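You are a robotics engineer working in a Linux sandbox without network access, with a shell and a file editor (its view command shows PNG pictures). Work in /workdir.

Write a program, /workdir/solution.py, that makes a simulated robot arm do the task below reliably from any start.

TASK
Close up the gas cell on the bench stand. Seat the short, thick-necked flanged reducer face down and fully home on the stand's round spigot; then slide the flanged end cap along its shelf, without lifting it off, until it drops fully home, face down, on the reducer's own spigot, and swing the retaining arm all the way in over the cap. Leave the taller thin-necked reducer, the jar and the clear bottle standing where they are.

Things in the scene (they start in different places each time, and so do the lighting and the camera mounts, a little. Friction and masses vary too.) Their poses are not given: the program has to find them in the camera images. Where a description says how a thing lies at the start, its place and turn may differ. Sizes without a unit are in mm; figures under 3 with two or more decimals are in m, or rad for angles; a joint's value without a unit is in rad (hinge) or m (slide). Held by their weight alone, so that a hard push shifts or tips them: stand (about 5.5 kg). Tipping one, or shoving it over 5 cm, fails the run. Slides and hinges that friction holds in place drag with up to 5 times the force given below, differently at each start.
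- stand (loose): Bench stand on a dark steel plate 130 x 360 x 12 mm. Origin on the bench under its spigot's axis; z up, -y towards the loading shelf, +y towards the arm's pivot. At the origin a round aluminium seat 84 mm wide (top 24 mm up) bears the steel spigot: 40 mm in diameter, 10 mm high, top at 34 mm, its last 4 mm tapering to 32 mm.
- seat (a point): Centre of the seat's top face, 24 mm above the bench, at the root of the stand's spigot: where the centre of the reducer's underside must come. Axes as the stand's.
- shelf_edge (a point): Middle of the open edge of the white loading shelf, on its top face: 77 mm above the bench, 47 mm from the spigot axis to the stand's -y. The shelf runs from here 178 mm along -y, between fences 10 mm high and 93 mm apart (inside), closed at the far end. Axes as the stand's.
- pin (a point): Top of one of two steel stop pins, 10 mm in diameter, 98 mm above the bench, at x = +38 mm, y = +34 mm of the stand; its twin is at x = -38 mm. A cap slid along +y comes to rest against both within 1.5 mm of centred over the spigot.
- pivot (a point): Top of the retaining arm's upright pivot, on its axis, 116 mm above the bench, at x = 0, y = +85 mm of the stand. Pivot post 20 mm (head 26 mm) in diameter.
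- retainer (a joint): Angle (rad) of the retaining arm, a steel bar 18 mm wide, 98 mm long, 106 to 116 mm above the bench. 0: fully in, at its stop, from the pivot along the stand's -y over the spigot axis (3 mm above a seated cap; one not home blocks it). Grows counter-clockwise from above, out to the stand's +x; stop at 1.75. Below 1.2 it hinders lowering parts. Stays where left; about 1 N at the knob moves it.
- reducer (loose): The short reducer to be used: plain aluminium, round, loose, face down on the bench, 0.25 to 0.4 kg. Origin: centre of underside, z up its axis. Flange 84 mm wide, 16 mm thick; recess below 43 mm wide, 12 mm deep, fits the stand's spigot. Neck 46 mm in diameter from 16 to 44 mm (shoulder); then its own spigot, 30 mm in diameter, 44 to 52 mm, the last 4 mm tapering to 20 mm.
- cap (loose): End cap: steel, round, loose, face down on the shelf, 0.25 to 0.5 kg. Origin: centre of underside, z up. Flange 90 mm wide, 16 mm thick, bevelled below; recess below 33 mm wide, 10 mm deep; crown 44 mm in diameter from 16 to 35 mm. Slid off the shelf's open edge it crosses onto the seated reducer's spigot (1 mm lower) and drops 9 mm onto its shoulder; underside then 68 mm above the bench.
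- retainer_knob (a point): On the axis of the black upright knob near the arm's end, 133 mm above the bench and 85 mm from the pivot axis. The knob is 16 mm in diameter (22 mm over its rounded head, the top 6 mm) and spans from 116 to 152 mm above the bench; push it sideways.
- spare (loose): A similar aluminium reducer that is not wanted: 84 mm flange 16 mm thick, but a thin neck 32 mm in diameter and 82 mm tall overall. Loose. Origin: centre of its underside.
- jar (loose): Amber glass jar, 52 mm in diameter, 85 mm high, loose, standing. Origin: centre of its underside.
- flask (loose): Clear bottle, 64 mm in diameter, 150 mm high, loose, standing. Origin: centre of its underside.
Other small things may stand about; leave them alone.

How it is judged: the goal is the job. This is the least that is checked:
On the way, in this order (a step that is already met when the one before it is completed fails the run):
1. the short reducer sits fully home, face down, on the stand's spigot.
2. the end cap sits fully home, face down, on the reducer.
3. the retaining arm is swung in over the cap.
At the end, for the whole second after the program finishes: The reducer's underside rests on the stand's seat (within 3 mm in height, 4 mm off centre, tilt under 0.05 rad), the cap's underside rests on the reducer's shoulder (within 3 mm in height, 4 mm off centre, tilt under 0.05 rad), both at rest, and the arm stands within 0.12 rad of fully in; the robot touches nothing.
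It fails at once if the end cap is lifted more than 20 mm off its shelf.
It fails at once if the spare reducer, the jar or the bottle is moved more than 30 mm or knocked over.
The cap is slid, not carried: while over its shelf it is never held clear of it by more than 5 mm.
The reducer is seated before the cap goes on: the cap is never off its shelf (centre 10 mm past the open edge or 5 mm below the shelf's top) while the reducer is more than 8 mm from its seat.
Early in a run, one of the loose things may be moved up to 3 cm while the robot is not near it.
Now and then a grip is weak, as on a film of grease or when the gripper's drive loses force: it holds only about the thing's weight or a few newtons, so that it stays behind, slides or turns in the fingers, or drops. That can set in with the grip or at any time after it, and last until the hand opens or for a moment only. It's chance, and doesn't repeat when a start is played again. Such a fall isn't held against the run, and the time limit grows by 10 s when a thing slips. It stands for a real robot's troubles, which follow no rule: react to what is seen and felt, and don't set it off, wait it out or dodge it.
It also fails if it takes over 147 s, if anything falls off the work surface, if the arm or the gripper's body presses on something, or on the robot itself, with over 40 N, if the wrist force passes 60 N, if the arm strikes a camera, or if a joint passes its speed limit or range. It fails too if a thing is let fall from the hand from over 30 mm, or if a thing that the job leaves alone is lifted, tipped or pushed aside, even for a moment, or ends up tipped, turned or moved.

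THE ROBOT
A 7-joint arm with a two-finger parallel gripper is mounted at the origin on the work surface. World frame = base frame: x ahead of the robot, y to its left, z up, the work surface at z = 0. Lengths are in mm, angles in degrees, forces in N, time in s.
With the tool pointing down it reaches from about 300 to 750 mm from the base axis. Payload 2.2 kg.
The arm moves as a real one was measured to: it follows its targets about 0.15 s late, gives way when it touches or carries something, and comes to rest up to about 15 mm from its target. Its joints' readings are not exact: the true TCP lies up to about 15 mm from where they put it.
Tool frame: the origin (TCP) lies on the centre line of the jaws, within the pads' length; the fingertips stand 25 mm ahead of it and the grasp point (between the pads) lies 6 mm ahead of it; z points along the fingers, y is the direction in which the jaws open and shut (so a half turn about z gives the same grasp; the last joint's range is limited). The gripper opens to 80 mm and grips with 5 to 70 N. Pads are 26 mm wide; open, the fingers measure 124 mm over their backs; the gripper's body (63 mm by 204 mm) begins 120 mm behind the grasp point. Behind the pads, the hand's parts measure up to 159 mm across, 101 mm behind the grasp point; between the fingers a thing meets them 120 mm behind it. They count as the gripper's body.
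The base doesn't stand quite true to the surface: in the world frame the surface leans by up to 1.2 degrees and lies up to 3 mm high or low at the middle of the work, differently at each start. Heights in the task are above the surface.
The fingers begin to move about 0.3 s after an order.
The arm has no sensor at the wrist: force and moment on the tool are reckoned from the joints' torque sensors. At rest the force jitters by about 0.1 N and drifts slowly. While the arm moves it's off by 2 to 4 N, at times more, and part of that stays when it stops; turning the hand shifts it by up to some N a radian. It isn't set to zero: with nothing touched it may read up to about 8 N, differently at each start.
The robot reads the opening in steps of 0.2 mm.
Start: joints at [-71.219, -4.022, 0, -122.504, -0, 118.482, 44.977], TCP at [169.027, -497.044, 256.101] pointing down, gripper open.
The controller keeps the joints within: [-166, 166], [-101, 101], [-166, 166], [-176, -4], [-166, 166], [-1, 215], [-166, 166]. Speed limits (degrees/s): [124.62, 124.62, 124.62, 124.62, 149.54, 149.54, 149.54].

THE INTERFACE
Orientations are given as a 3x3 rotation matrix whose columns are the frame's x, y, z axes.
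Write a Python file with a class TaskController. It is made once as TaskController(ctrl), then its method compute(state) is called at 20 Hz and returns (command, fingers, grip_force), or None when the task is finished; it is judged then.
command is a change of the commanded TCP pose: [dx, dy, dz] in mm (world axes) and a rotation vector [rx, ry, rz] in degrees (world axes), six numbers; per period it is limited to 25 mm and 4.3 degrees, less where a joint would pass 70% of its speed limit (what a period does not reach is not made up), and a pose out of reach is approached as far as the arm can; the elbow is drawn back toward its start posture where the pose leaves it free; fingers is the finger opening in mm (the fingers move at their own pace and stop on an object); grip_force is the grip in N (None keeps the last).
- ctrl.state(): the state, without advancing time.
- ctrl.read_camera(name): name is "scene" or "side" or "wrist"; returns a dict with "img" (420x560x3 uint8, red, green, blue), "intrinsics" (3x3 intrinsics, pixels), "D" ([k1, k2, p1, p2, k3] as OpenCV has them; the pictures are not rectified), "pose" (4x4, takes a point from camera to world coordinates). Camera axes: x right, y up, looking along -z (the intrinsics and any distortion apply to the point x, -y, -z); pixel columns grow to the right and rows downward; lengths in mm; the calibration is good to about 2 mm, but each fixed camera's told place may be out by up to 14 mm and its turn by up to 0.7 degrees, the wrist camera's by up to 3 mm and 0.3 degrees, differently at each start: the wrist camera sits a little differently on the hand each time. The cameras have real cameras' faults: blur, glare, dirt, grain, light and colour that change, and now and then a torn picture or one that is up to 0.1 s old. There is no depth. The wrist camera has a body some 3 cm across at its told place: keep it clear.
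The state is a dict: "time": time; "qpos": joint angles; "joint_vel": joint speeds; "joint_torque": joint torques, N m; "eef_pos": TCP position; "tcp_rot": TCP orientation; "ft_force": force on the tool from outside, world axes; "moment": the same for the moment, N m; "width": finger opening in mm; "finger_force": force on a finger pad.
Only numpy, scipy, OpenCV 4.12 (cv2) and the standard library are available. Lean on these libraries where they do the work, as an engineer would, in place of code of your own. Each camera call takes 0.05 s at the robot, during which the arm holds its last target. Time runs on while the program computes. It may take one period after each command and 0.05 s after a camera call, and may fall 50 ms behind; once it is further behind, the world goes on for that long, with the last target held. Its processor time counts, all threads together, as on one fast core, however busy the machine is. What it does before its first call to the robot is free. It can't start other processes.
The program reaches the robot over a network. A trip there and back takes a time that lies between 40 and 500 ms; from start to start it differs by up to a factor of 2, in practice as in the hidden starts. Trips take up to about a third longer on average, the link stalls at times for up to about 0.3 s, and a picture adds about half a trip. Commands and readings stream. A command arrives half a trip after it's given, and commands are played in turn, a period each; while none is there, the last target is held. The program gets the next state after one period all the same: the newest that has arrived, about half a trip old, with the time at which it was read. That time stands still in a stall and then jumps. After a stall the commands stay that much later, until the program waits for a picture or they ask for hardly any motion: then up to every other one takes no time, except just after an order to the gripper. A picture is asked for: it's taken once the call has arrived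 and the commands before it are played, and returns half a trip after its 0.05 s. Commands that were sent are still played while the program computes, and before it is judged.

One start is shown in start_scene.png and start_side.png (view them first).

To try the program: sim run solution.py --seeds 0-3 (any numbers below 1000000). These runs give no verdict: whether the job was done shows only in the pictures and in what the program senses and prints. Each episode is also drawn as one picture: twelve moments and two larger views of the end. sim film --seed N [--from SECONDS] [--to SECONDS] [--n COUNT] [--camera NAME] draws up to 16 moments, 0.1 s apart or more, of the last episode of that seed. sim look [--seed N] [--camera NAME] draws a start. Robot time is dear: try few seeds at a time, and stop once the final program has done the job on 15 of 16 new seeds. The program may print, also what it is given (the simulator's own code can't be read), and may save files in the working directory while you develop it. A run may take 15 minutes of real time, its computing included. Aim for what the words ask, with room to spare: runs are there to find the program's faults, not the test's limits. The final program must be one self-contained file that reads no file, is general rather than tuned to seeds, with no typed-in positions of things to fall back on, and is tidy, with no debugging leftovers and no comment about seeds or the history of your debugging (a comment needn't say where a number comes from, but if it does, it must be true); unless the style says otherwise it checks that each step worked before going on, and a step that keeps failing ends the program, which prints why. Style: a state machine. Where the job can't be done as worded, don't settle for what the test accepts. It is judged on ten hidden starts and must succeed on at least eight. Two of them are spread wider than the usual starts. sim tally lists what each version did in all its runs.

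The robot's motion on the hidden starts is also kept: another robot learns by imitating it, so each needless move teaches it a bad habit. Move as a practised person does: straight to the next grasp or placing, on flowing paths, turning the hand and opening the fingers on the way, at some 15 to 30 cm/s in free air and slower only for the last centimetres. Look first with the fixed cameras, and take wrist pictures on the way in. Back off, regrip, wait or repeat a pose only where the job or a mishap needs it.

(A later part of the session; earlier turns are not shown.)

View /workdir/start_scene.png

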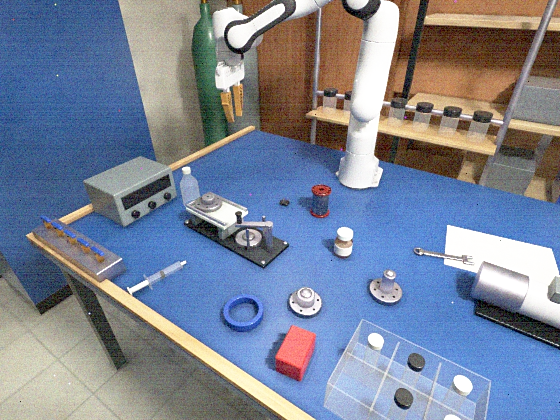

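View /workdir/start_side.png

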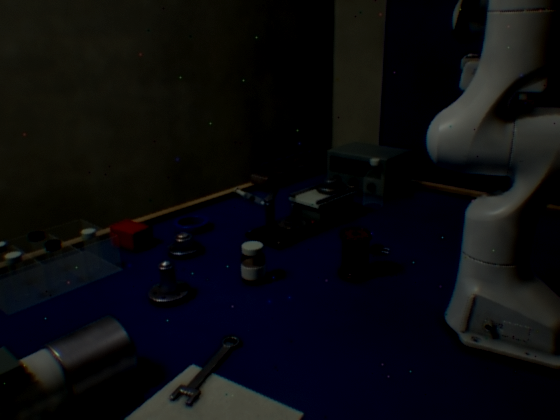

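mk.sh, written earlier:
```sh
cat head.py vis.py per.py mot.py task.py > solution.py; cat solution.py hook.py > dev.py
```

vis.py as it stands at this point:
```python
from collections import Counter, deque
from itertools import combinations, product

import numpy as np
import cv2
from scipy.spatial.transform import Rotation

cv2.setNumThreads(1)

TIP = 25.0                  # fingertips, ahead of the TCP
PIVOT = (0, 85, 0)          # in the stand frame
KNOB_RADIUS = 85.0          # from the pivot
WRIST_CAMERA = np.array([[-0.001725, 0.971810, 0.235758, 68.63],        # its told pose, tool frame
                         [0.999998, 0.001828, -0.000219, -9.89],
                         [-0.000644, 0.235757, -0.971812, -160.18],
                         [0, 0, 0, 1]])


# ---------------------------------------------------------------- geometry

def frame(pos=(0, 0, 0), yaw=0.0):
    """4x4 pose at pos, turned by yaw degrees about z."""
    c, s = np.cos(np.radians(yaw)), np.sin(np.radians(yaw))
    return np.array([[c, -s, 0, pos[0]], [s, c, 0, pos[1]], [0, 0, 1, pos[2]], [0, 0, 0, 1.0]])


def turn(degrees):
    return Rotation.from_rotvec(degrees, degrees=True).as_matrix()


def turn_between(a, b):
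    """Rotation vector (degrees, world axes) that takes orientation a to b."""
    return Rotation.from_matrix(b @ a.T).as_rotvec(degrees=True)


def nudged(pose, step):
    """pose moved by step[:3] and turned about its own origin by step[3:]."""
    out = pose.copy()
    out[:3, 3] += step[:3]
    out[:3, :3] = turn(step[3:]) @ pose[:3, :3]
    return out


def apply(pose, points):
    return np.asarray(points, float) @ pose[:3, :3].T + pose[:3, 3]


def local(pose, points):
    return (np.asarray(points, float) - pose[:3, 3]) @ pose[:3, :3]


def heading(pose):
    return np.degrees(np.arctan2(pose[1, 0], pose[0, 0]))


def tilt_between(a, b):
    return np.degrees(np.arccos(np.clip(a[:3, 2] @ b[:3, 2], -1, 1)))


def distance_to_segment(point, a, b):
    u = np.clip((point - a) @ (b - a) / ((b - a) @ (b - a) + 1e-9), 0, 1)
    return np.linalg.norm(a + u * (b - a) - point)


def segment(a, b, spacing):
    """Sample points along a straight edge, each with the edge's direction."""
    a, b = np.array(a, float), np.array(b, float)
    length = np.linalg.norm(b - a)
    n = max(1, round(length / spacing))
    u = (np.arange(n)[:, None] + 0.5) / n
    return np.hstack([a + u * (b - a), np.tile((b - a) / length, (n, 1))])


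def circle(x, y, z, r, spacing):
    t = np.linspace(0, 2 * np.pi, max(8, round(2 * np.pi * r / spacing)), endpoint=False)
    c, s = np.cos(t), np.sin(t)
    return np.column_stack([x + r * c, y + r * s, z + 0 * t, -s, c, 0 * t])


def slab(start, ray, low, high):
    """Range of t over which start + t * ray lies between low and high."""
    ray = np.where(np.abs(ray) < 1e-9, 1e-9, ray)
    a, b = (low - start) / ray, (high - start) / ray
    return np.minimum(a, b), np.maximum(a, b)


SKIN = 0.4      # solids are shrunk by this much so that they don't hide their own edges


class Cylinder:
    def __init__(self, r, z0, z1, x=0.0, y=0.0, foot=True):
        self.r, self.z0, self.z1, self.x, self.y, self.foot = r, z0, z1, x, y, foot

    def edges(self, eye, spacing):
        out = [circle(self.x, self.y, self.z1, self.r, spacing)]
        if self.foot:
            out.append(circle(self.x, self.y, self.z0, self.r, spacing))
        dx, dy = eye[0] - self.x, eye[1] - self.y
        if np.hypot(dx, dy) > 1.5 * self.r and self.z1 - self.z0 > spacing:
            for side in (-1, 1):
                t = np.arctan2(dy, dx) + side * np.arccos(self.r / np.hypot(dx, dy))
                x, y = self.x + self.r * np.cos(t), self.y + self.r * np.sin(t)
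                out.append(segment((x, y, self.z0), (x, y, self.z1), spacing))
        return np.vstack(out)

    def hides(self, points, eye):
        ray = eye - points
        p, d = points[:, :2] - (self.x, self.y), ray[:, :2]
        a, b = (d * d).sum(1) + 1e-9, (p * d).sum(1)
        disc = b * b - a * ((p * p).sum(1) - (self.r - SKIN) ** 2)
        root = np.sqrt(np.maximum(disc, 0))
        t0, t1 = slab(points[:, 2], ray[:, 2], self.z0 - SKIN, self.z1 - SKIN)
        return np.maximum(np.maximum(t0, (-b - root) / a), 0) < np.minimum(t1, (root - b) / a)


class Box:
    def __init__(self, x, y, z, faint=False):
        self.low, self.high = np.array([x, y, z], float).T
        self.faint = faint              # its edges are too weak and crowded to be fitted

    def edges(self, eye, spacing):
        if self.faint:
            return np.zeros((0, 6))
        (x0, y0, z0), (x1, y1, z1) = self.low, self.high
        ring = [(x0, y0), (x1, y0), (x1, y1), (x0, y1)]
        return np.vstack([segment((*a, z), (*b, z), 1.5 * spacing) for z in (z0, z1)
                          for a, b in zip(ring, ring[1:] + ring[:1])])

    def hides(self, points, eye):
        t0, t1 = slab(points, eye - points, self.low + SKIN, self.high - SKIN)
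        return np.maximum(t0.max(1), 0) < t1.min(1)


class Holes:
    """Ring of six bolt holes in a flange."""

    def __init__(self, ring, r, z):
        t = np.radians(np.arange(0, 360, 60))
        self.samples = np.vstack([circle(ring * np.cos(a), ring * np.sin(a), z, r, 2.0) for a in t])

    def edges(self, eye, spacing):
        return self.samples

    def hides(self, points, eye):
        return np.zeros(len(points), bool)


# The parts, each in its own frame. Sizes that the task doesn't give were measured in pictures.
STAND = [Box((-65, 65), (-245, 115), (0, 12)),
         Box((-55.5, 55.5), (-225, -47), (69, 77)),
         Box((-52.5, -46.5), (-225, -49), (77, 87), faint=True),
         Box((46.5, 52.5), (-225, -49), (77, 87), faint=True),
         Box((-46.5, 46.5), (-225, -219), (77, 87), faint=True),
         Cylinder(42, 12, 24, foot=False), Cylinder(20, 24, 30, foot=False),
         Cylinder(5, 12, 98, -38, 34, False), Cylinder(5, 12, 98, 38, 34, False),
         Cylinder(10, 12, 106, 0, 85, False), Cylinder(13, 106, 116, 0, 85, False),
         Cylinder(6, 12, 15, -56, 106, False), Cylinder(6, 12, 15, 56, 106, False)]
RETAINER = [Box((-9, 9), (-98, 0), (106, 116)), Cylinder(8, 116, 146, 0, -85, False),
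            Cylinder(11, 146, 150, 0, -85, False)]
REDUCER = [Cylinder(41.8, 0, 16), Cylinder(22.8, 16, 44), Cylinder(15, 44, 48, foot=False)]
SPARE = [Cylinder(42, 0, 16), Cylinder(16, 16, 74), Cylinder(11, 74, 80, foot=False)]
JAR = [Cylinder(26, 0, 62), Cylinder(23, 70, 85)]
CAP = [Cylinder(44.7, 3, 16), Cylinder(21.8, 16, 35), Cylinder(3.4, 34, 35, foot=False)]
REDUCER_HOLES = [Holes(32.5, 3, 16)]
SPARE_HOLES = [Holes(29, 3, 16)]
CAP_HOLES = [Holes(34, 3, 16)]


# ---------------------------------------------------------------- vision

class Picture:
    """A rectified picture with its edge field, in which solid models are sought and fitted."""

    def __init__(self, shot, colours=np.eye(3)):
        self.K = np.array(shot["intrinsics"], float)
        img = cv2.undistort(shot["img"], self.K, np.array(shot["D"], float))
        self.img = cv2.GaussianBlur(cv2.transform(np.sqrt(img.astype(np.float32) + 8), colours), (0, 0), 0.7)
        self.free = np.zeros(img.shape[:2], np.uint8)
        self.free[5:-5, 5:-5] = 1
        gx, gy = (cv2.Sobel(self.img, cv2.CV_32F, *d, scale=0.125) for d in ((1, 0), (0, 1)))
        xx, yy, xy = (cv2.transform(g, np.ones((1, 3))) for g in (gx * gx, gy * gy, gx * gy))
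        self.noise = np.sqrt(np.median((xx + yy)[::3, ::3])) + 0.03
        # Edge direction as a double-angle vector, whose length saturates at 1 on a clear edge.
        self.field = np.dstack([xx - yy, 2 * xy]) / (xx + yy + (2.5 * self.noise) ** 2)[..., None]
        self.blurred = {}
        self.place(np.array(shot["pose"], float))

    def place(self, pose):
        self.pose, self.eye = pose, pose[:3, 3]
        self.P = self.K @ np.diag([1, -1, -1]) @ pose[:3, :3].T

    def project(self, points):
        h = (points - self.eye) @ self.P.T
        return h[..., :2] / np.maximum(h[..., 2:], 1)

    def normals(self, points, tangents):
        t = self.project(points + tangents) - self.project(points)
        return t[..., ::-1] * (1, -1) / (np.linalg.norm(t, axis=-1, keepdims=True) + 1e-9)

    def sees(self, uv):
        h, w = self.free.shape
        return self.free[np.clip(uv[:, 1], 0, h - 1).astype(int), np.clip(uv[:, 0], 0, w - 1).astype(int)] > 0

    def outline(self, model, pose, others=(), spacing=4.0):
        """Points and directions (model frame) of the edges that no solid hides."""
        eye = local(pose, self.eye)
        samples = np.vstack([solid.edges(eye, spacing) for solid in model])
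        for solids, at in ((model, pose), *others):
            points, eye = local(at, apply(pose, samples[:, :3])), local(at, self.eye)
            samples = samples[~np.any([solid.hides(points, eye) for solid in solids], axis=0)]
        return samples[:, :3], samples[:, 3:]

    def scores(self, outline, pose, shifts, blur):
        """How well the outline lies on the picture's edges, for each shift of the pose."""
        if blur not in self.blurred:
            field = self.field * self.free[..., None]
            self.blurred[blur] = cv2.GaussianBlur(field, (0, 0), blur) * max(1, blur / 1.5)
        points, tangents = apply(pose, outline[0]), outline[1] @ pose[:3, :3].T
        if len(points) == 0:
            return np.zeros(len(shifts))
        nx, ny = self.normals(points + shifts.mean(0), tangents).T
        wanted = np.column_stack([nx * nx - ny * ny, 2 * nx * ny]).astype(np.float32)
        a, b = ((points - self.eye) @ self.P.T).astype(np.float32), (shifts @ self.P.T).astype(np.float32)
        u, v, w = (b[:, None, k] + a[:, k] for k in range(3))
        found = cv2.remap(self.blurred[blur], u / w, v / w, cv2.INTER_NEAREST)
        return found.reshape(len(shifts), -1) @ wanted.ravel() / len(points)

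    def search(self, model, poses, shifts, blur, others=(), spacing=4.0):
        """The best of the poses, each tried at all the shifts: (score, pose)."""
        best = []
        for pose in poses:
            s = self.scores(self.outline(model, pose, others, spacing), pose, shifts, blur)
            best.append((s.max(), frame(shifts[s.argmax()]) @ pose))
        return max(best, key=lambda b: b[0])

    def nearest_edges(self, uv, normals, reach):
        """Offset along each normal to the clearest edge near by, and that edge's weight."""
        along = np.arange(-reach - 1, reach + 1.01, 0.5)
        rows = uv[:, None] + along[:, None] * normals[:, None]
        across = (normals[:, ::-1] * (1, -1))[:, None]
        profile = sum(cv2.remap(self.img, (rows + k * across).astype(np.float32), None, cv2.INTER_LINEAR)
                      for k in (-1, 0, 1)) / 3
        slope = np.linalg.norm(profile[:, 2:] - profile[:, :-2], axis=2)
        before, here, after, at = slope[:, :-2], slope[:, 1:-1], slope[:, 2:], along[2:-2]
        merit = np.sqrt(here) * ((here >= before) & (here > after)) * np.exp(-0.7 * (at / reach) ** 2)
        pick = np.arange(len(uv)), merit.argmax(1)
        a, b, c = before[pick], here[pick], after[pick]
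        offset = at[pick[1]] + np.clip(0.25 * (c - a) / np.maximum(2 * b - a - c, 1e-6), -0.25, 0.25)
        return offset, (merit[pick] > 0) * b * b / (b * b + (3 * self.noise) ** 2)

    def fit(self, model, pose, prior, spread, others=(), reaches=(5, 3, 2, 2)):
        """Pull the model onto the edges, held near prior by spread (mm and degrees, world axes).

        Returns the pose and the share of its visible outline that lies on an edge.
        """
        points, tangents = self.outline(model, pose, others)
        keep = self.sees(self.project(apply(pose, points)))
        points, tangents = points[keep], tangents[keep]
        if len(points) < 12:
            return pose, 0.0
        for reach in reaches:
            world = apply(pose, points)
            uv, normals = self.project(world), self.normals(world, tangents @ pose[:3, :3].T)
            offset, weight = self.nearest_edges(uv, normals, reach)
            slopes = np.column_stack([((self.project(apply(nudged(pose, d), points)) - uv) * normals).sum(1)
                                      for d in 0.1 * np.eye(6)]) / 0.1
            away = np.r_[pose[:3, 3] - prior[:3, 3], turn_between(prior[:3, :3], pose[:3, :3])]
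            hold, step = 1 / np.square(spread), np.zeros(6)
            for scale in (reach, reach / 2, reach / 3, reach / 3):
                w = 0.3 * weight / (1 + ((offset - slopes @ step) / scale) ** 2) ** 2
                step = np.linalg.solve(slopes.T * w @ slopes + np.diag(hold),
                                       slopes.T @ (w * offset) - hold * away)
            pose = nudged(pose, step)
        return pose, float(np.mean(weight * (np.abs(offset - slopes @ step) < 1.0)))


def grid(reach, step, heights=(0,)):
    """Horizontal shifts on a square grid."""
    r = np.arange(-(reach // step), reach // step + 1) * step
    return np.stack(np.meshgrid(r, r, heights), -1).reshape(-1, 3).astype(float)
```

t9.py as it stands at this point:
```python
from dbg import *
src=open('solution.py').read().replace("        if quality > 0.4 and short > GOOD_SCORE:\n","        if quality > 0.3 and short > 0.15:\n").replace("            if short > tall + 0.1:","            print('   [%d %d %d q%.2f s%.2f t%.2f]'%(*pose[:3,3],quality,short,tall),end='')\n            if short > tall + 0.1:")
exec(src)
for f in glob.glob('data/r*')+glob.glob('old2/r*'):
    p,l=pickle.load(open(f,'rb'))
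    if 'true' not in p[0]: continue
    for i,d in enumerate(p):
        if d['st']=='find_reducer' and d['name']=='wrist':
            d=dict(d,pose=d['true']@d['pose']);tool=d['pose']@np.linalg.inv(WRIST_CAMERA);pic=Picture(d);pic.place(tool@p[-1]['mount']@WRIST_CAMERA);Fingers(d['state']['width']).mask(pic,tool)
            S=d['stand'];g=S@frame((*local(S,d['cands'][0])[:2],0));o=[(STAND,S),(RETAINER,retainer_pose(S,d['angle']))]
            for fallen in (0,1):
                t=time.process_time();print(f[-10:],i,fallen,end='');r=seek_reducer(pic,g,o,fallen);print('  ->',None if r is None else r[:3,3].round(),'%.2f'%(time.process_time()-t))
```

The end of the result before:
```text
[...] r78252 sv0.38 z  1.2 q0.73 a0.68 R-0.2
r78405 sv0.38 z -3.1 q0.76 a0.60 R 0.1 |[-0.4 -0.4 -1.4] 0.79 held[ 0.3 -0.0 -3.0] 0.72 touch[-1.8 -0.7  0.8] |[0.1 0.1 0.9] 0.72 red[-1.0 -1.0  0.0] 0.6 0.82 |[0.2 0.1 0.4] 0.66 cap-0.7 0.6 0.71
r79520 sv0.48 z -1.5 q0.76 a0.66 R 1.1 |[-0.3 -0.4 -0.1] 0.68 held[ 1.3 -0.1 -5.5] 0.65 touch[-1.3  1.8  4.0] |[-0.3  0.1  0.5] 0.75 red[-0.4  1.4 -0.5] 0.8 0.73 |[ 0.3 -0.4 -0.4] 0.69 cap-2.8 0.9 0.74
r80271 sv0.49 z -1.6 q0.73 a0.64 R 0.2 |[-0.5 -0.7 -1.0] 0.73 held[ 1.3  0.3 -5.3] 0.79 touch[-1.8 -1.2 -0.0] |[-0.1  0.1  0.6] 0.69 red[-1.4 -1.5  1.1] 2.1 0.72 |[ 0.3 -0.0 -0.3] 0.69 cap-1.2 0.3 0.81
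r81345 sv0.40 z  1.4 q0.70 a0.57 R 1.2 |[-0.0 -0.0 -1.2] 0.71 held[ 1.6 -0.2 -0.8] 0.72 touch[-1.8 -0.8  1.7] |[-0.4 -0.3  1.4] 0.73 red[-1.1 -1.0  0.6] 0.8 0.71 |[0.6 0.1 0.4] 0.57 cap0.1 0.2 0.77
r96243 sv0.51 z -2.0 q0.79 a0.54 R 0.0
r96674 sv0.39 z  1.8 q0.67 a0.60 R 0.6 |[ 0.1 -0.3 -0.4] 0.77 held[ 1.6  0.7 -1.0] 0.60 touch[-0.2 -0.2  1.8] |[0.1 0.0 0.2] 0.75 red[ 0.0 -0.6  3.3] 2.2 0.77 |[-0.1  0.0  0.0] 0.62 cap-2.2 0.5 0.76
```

```bash
cd /workdir; sed -i 's/z, r, 2.0) for a in t/z, r, 0.6) for a in t/' vis.py; sh mk.sh; OMP_NUM_THREADS=1 python3 reg.py | sed 's/sv.... //' ; sed -i 's/o=\[(STAND,S),(RETAINER.*/o=S/; s/if quality > 0.4 and short > GOOD_SCORE:\\n"/if quality > GOOD_FIT and short > (0.42 if fallen else 0.2) and (fallen or not on_plate(stand, pose[:3, 3], 0)):\\n"/; s/short > 0.15:/short > 0.2:/' t9.py;  OMP_NUM_THREADS=1 python3 t9.py | grep -E "65002|81604|78252|96243|64919"
```

```text
r65002 z  4.0 q0.64 a0.55 R 3.1
r69949 z  0.8 q0.58 a0.62 R 0.3 |[ 0.5  0.4 -1.4] 0.64 held[ 1.4  0.4 -1.9] 0.75 touch[-0.3 -0.2  2.1] |[-0.5 -0.1  1.4] 0.72 red[ 0.3 -1.1  1.5] 1.0 0.88 |[0.1 0.1 0.0] 0.51* cap0.6 0.5 0.82
r70056 z  2.4 q0.72 a0.61 R 2.9 |[-0.1 -0.5 -1.1] 0.65 held[ 0.0  0.6 -2.2] 0.65 touch[-0.1 -0.2  0.8] |[ 0.0 -0.4  1.1] 0.68 red[0.2 0.1 1.4] 1.0 0.79 |[-0.3  0.6  0.6] 0.57 cap-0.6 0.2 0.83
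r73332 z -0.6 q0.73 a0.73 R 4.1 |[-0.3 -0.2 -2.2] 0.79 held[ 0.6  0.1 -5.2] 0.71 touch[-1.2 -0.4  3.5] |[-0.1  0.1  0.6] 0.71 red[-0.4 -0.5  2.6] 0.3 0.92 |[ 0.2 -0.4 -0.0] 0.68 cap1.7 0.2 0.90
r79011 z -0.5 q0.73 a0.56 R-1.6 |[-0.5 -0.4 -1.6] 0.70 held[ 0.1 -0.9 -5.2] 0.67 touch[-0.6  0.0  0.5]
r81604 z -2.9 q0.63 a0.59 R-0.2 |[-0.4 -0.5 -0.7] 0.71 held[-0.4 -0.3 -6.9] 0.60 touch[-0.6 -0.3 -0.3] |[-0.3  0.1  2.0] 0.59 red[ 0.1  0.6 -0.8] 0.7 0.85 |[ 0.7  0.1 -0.9] 0.67 cap-0.6 0.1 0.87
r81916 z -2.6 q0.71 a0.50 R 3.9 |[-0.5  0.1  0.2] 0.74 held[ 1.1 -0.0 -4.8] 0.78 touch[-0.5  0.1  1.5] |[ 0.2 -0.0  0.8] 0.69 red[ 0.5 -0.3  1.4] 0.2 0.88 |[ 0.2 -0.6 -0.6] 0.56 cap1.8 1.0 0.78
r87429 z -2.6 q0.69 a0.52 R 1.0 |[-0.1 -0.2 -0.3] 0.76 held[-0.8 -0.1 -2.2] 0.68 touch[-0.4  1.3  3.4] |[ 0.3 -0.1 -0.5] 0.80 red[-0.5  0.6  4.0] 2.1 0.89 |[-0.3 -1.5  0.1] 0.64 cap2.6 0.3 0.71
r10424 z -1.2 q0.68 a0.69 R-0.5 |[-0.5 -0.2 -2.0] 0.65 held[ 0.4  0.3 -0.8] 0.82 touch[-2.1 -0.3  1.6] |[ 0.0 -0.0  1.3] 0.81 red[-1.1 -0.6  1.2] 0.1 0.88 |[-0.1 -1.0 -0.7] 0.56* cap1.0 0.2 0.86
r53906 z -0.1 q0.71 a0.53 R 1.8 |[-0.2  0.1 -0.3] 0.76 held[ 1.8 -0.3 -3.2] 0.80 touch[-1.6 -1.0  1.5] |[-0.3 -0.0  1.2] 0.65 red[-0.9 -1.5  0.4] 0.6 0.86 |[ 0.7 -0.1  0.0] 0.67 cap0.4 0.1 0.88
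r56022 z -4.1 q0.67 a0.58 R-0.2 |[ 0.0  0.1 -1.6] 0.74 held[ 0.1  0.3 -0.5] 0.72 touch[-2.0 -1.0  1.3] |[-0.1 -0.6  0.9] 0.79 red[-0.8 -1.5  1.0] 0.2 0.87 |[ 0.0  0.3 -0.5] 0.59 cap-0.3 0.5 0.84
r63994 z -5.1 q0.54 a0.57 R 6.1 |[1.2 0.9 0.0] 0.63 held[-0.3  0.3 -3.5] 0.84 touch[-1.1 -1.3  6.1] |[ 0.4 -0.5  2.8] 0.75 red[-0.8 -1.6  3.7] 0.2 0.87 |[0.1 0.5 0.2] 0.62 cap2.3 0.2 0.86
r64919 z -1.9 q0.70 a0.60 R 0.1 |[ 0.0 -0.0 -1.0] 0.72 held[ 1.2 -0.5 -3.2] 0.75 touch[0.1 2.5 1.4] |[ 0.1 -0.2 -1.8] 0.69 red[0.5 1.2 3.2] 0.5 0.82 |[ 0.3 -0.8  0.7] 0.61 cap1.3 0.1 0.77
r72997 z -2.0 q0.76 a0.48 R 1.2 |[ 0.0 -0.1 -0.4] 0.70 held[ 1.3 -0.3 -4.4] 0.67 touch[-1.8  0.5  1.0] |[-0.3 -0.1  1.1] 0.60 red[-1.3 -0.7  0.3] 0.1 0.87 |[0.3 0.1 0.2] 0.62 cap-0.2 0.2 0.81
r78252 z  1.2 q0.73 a0.68 R 0.6
r78405 z -3.1 q0.76 a0.60 R 1.6 |[-0.4 -0.4 -1.4] 0.79 held[ 0.3 -0.0 -3.1] 0.79 touch[-1.8 -0.7  0.9] |[0.1 0.1 0.9] 0.72 red[-1.1 -1.1  0.8] 0.4 0.86 |[0.2 0.1 0.4] 0.66 cap-0.0 0.5 0.79
r79520 z -1.5 q0.76 a0.66 R 2.9 |[-0.3 -0.4 -0.1] 0.68 held[ 1.3 -0.1 -5.7] 0.72 touch[-1.2  1.8  4.2] |[-0.3  0.1  0.5] 0.75 red[-0.5  1.3  0.9] 0.9 0.80 |[ 0.3 -0.4 -0.4] 0.69 cap1.9 1.0 0.76
r80271 z -1.6 q0.73 a0.64 R 1.3 |[-0.4 -0.7 -0.9] 0.72 held[ 1.3  0.4 -5.1] 0.86 touch[-1.7 -1.3 -0.4] |[-0.1  0.1  0.5] 0.69 red[-1.4 -1.5  1.2] 2.0 0.83 |[ 0.3 -0.0 -0.3] 0.69 cap-0.2 0.3 0.84
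r81345 z  1.4 q0.70 a0.57 R 1.2 |[-0.0 -0.0 -1.3] 0.71 held[ 1.6 -0.2 -0.8] 0.78 touch[-1.8 -0.9  1.8] |[-0.4 -0.3  1.4] 0.73 red[-1.0 -1.5  1.6] 1.8 0.81 |[0.6 0.1 0.4] 0.57 cap0.3 0.2 0.85
r96243 z -2.0 q0.79 a0.54 R 0.7
r96674 z  1.8 q0.67 a0.60 R 1.1 |[ 0.1 -0.3 -0.4] 0.77 held[ 1.7  0.6 -1.3] 0.73 touch[-0.3 -0.1  2.1] |[0.1 0.0 0.2] 0.75 red[ 0.0 -0.6  3.4] 1.8 0.86 |[-0.1  0.0  0.0] 0.62 cap0.6 0.4 0.82
r65002.pkl 3 0   [656 243 -5 q0.51 s0.42 t0.00]  -> [657. 243.  -5.] 0.14
r65002.pkl 3 1   [502 358 3 q0.39 s0.20 t0.71]   [656 243 3 q0.60 s0.47 t0.00]  -> [657. 243.   3.] 0.35
r65002.pkl 4 0   [657 243 -5 q0.50 s0.42 t0.00]  -> [657. 243.  -5.] 0.14
r65002.pkl 4 1   [502 360 4 q0.36 s0.21 t0.70]   [656 243 4 q0.62 s0.48 t-0.02]  -> [657. 244.   5.] 0.37
r65002.pkl 7 0  -> None 0.10
r65002.pkl 7 1   [830 38 -14 q0.39 s0.20 t0.06]  -> [830.  39. -15.] 0.31
r65002.pkl 10 0  -> None 0.09
r65002.pkl 10 1  -> None 0.31
r65002.pkl 13 0  -> None 0.10
r65002.pkl 13 1   [657 243 2 q0.77 s0.61 t0.23]  -> [657. 243.   3.] 0.33
r81604.pkl 3 0   [523 220 -8 q0.86 s0.74 t0.24]  -> [523. 221.  -8.] 0.18
r81604.pkl 3 1   [522 221 -4 q0.87 s0.74 t0.13]   [514 222 30 q0.39 s0.29 t0.63]  -> [522. 221.  -5.] 0.43
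r64919.pkl 3 0   [582 220 0 q0.85 s0.69 t0.25]  -> [583. 220.  -0.] 0.18
r64919.pkl 3 1   [582 220 0 q0.87 s0.69 t0.30]  -> [582. 221.  -0.] 0.44
r64919.pkl 5 0   [511 -90 -1 q0.45 s0.36 t0.24]  -> [511. -91.  -1.] 0.13
r64919.pkl 5 1   [516 -87 25 q0.75 s0.66 t0.37]   [507 -204 78 q0.38 s0.32 t0.05]  -> [517. -88.  26.] 0.35
r64919.pkl 8 0   [534 -84 -2 q0.55 s0.28 t0.29]  -> None 0.12
r64919.pkl 8 1   [532 -79 20 q0.87 s0.72 t0.30]   [510 -202 82 q0.34 s0.28 t0.14]  -> [533. -80.  20.] 0.33
r78252.pkl 3 0   [596 342 -4 q0.83 s0.70 t0.32]  -> [596. 343.  -4.] 0.16
r78252.pkl 3 1   [595 342 -4 q0.86 s0.71 t0.35]   [583 349 49 q0.36 s0.23 t0.73]  -> [596. 343.  -4.] 0.45
r78252.pkl 4 0  -> None 0.12
r78252.pkl 4 1  -> None 0.36
r78252.pkl 7 0  -> None 0.10
r78252.pkl 7 1  -> None 0.32
r78252.pkl 10 0  -> None 0.15
r78252.pkl 10 1   [618 199 52 q0.35 s0.21 t0.22]  -> None 0.46
r78252.pkl 13 0  -> None 0.15
r78252.pkl 13 1  -> None 0.45
r78252.pkl 16 0  -> None 0.15
r78252.pkl 16 1  -> None 0.44
r96243.pkl 3 0   [576 239 -2 q0.89 s0.72 t0.34]   [695 201 -4 q0.38 s0.23 t0.70]  -> [577. 239.  -3.] 0.21
r96243.pkl 3 1   [576 239 -2 q0.89 s0.72 t0.33]   [691 205 11 q0.33 s0.22 t0.71]   [576 241 46 q0.42 s0.31 t0.65]  -> [577. 239.  -2.] 0.50
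r96243.pkl 4 0   [694 201 -3 q0.40 s0.26 t0.72]  -> None 0.19
r96243.pkl 4 1   [668 207 47 q0.31 s0.27 t0.63]  -> None 0.46
r96243.pkl 5 0  -> None 0.14
r96243.pkl 5 1  -> None 0.46
r96243.pkl 8 0  -> None 0.15
r96243.pkl 8 1  -> None 0.45
r96243.pkl 11 0  -> None 0.15
r96243.pkl 11 1  -> None 0.41
r96243.pkl 14 0  -> None 0.14
r96243.pkl 14 1  -> None 0.40
r96243.pkl 17 0  -> None 0.13
r96243.pkl 17 1  -> None 0.43
```

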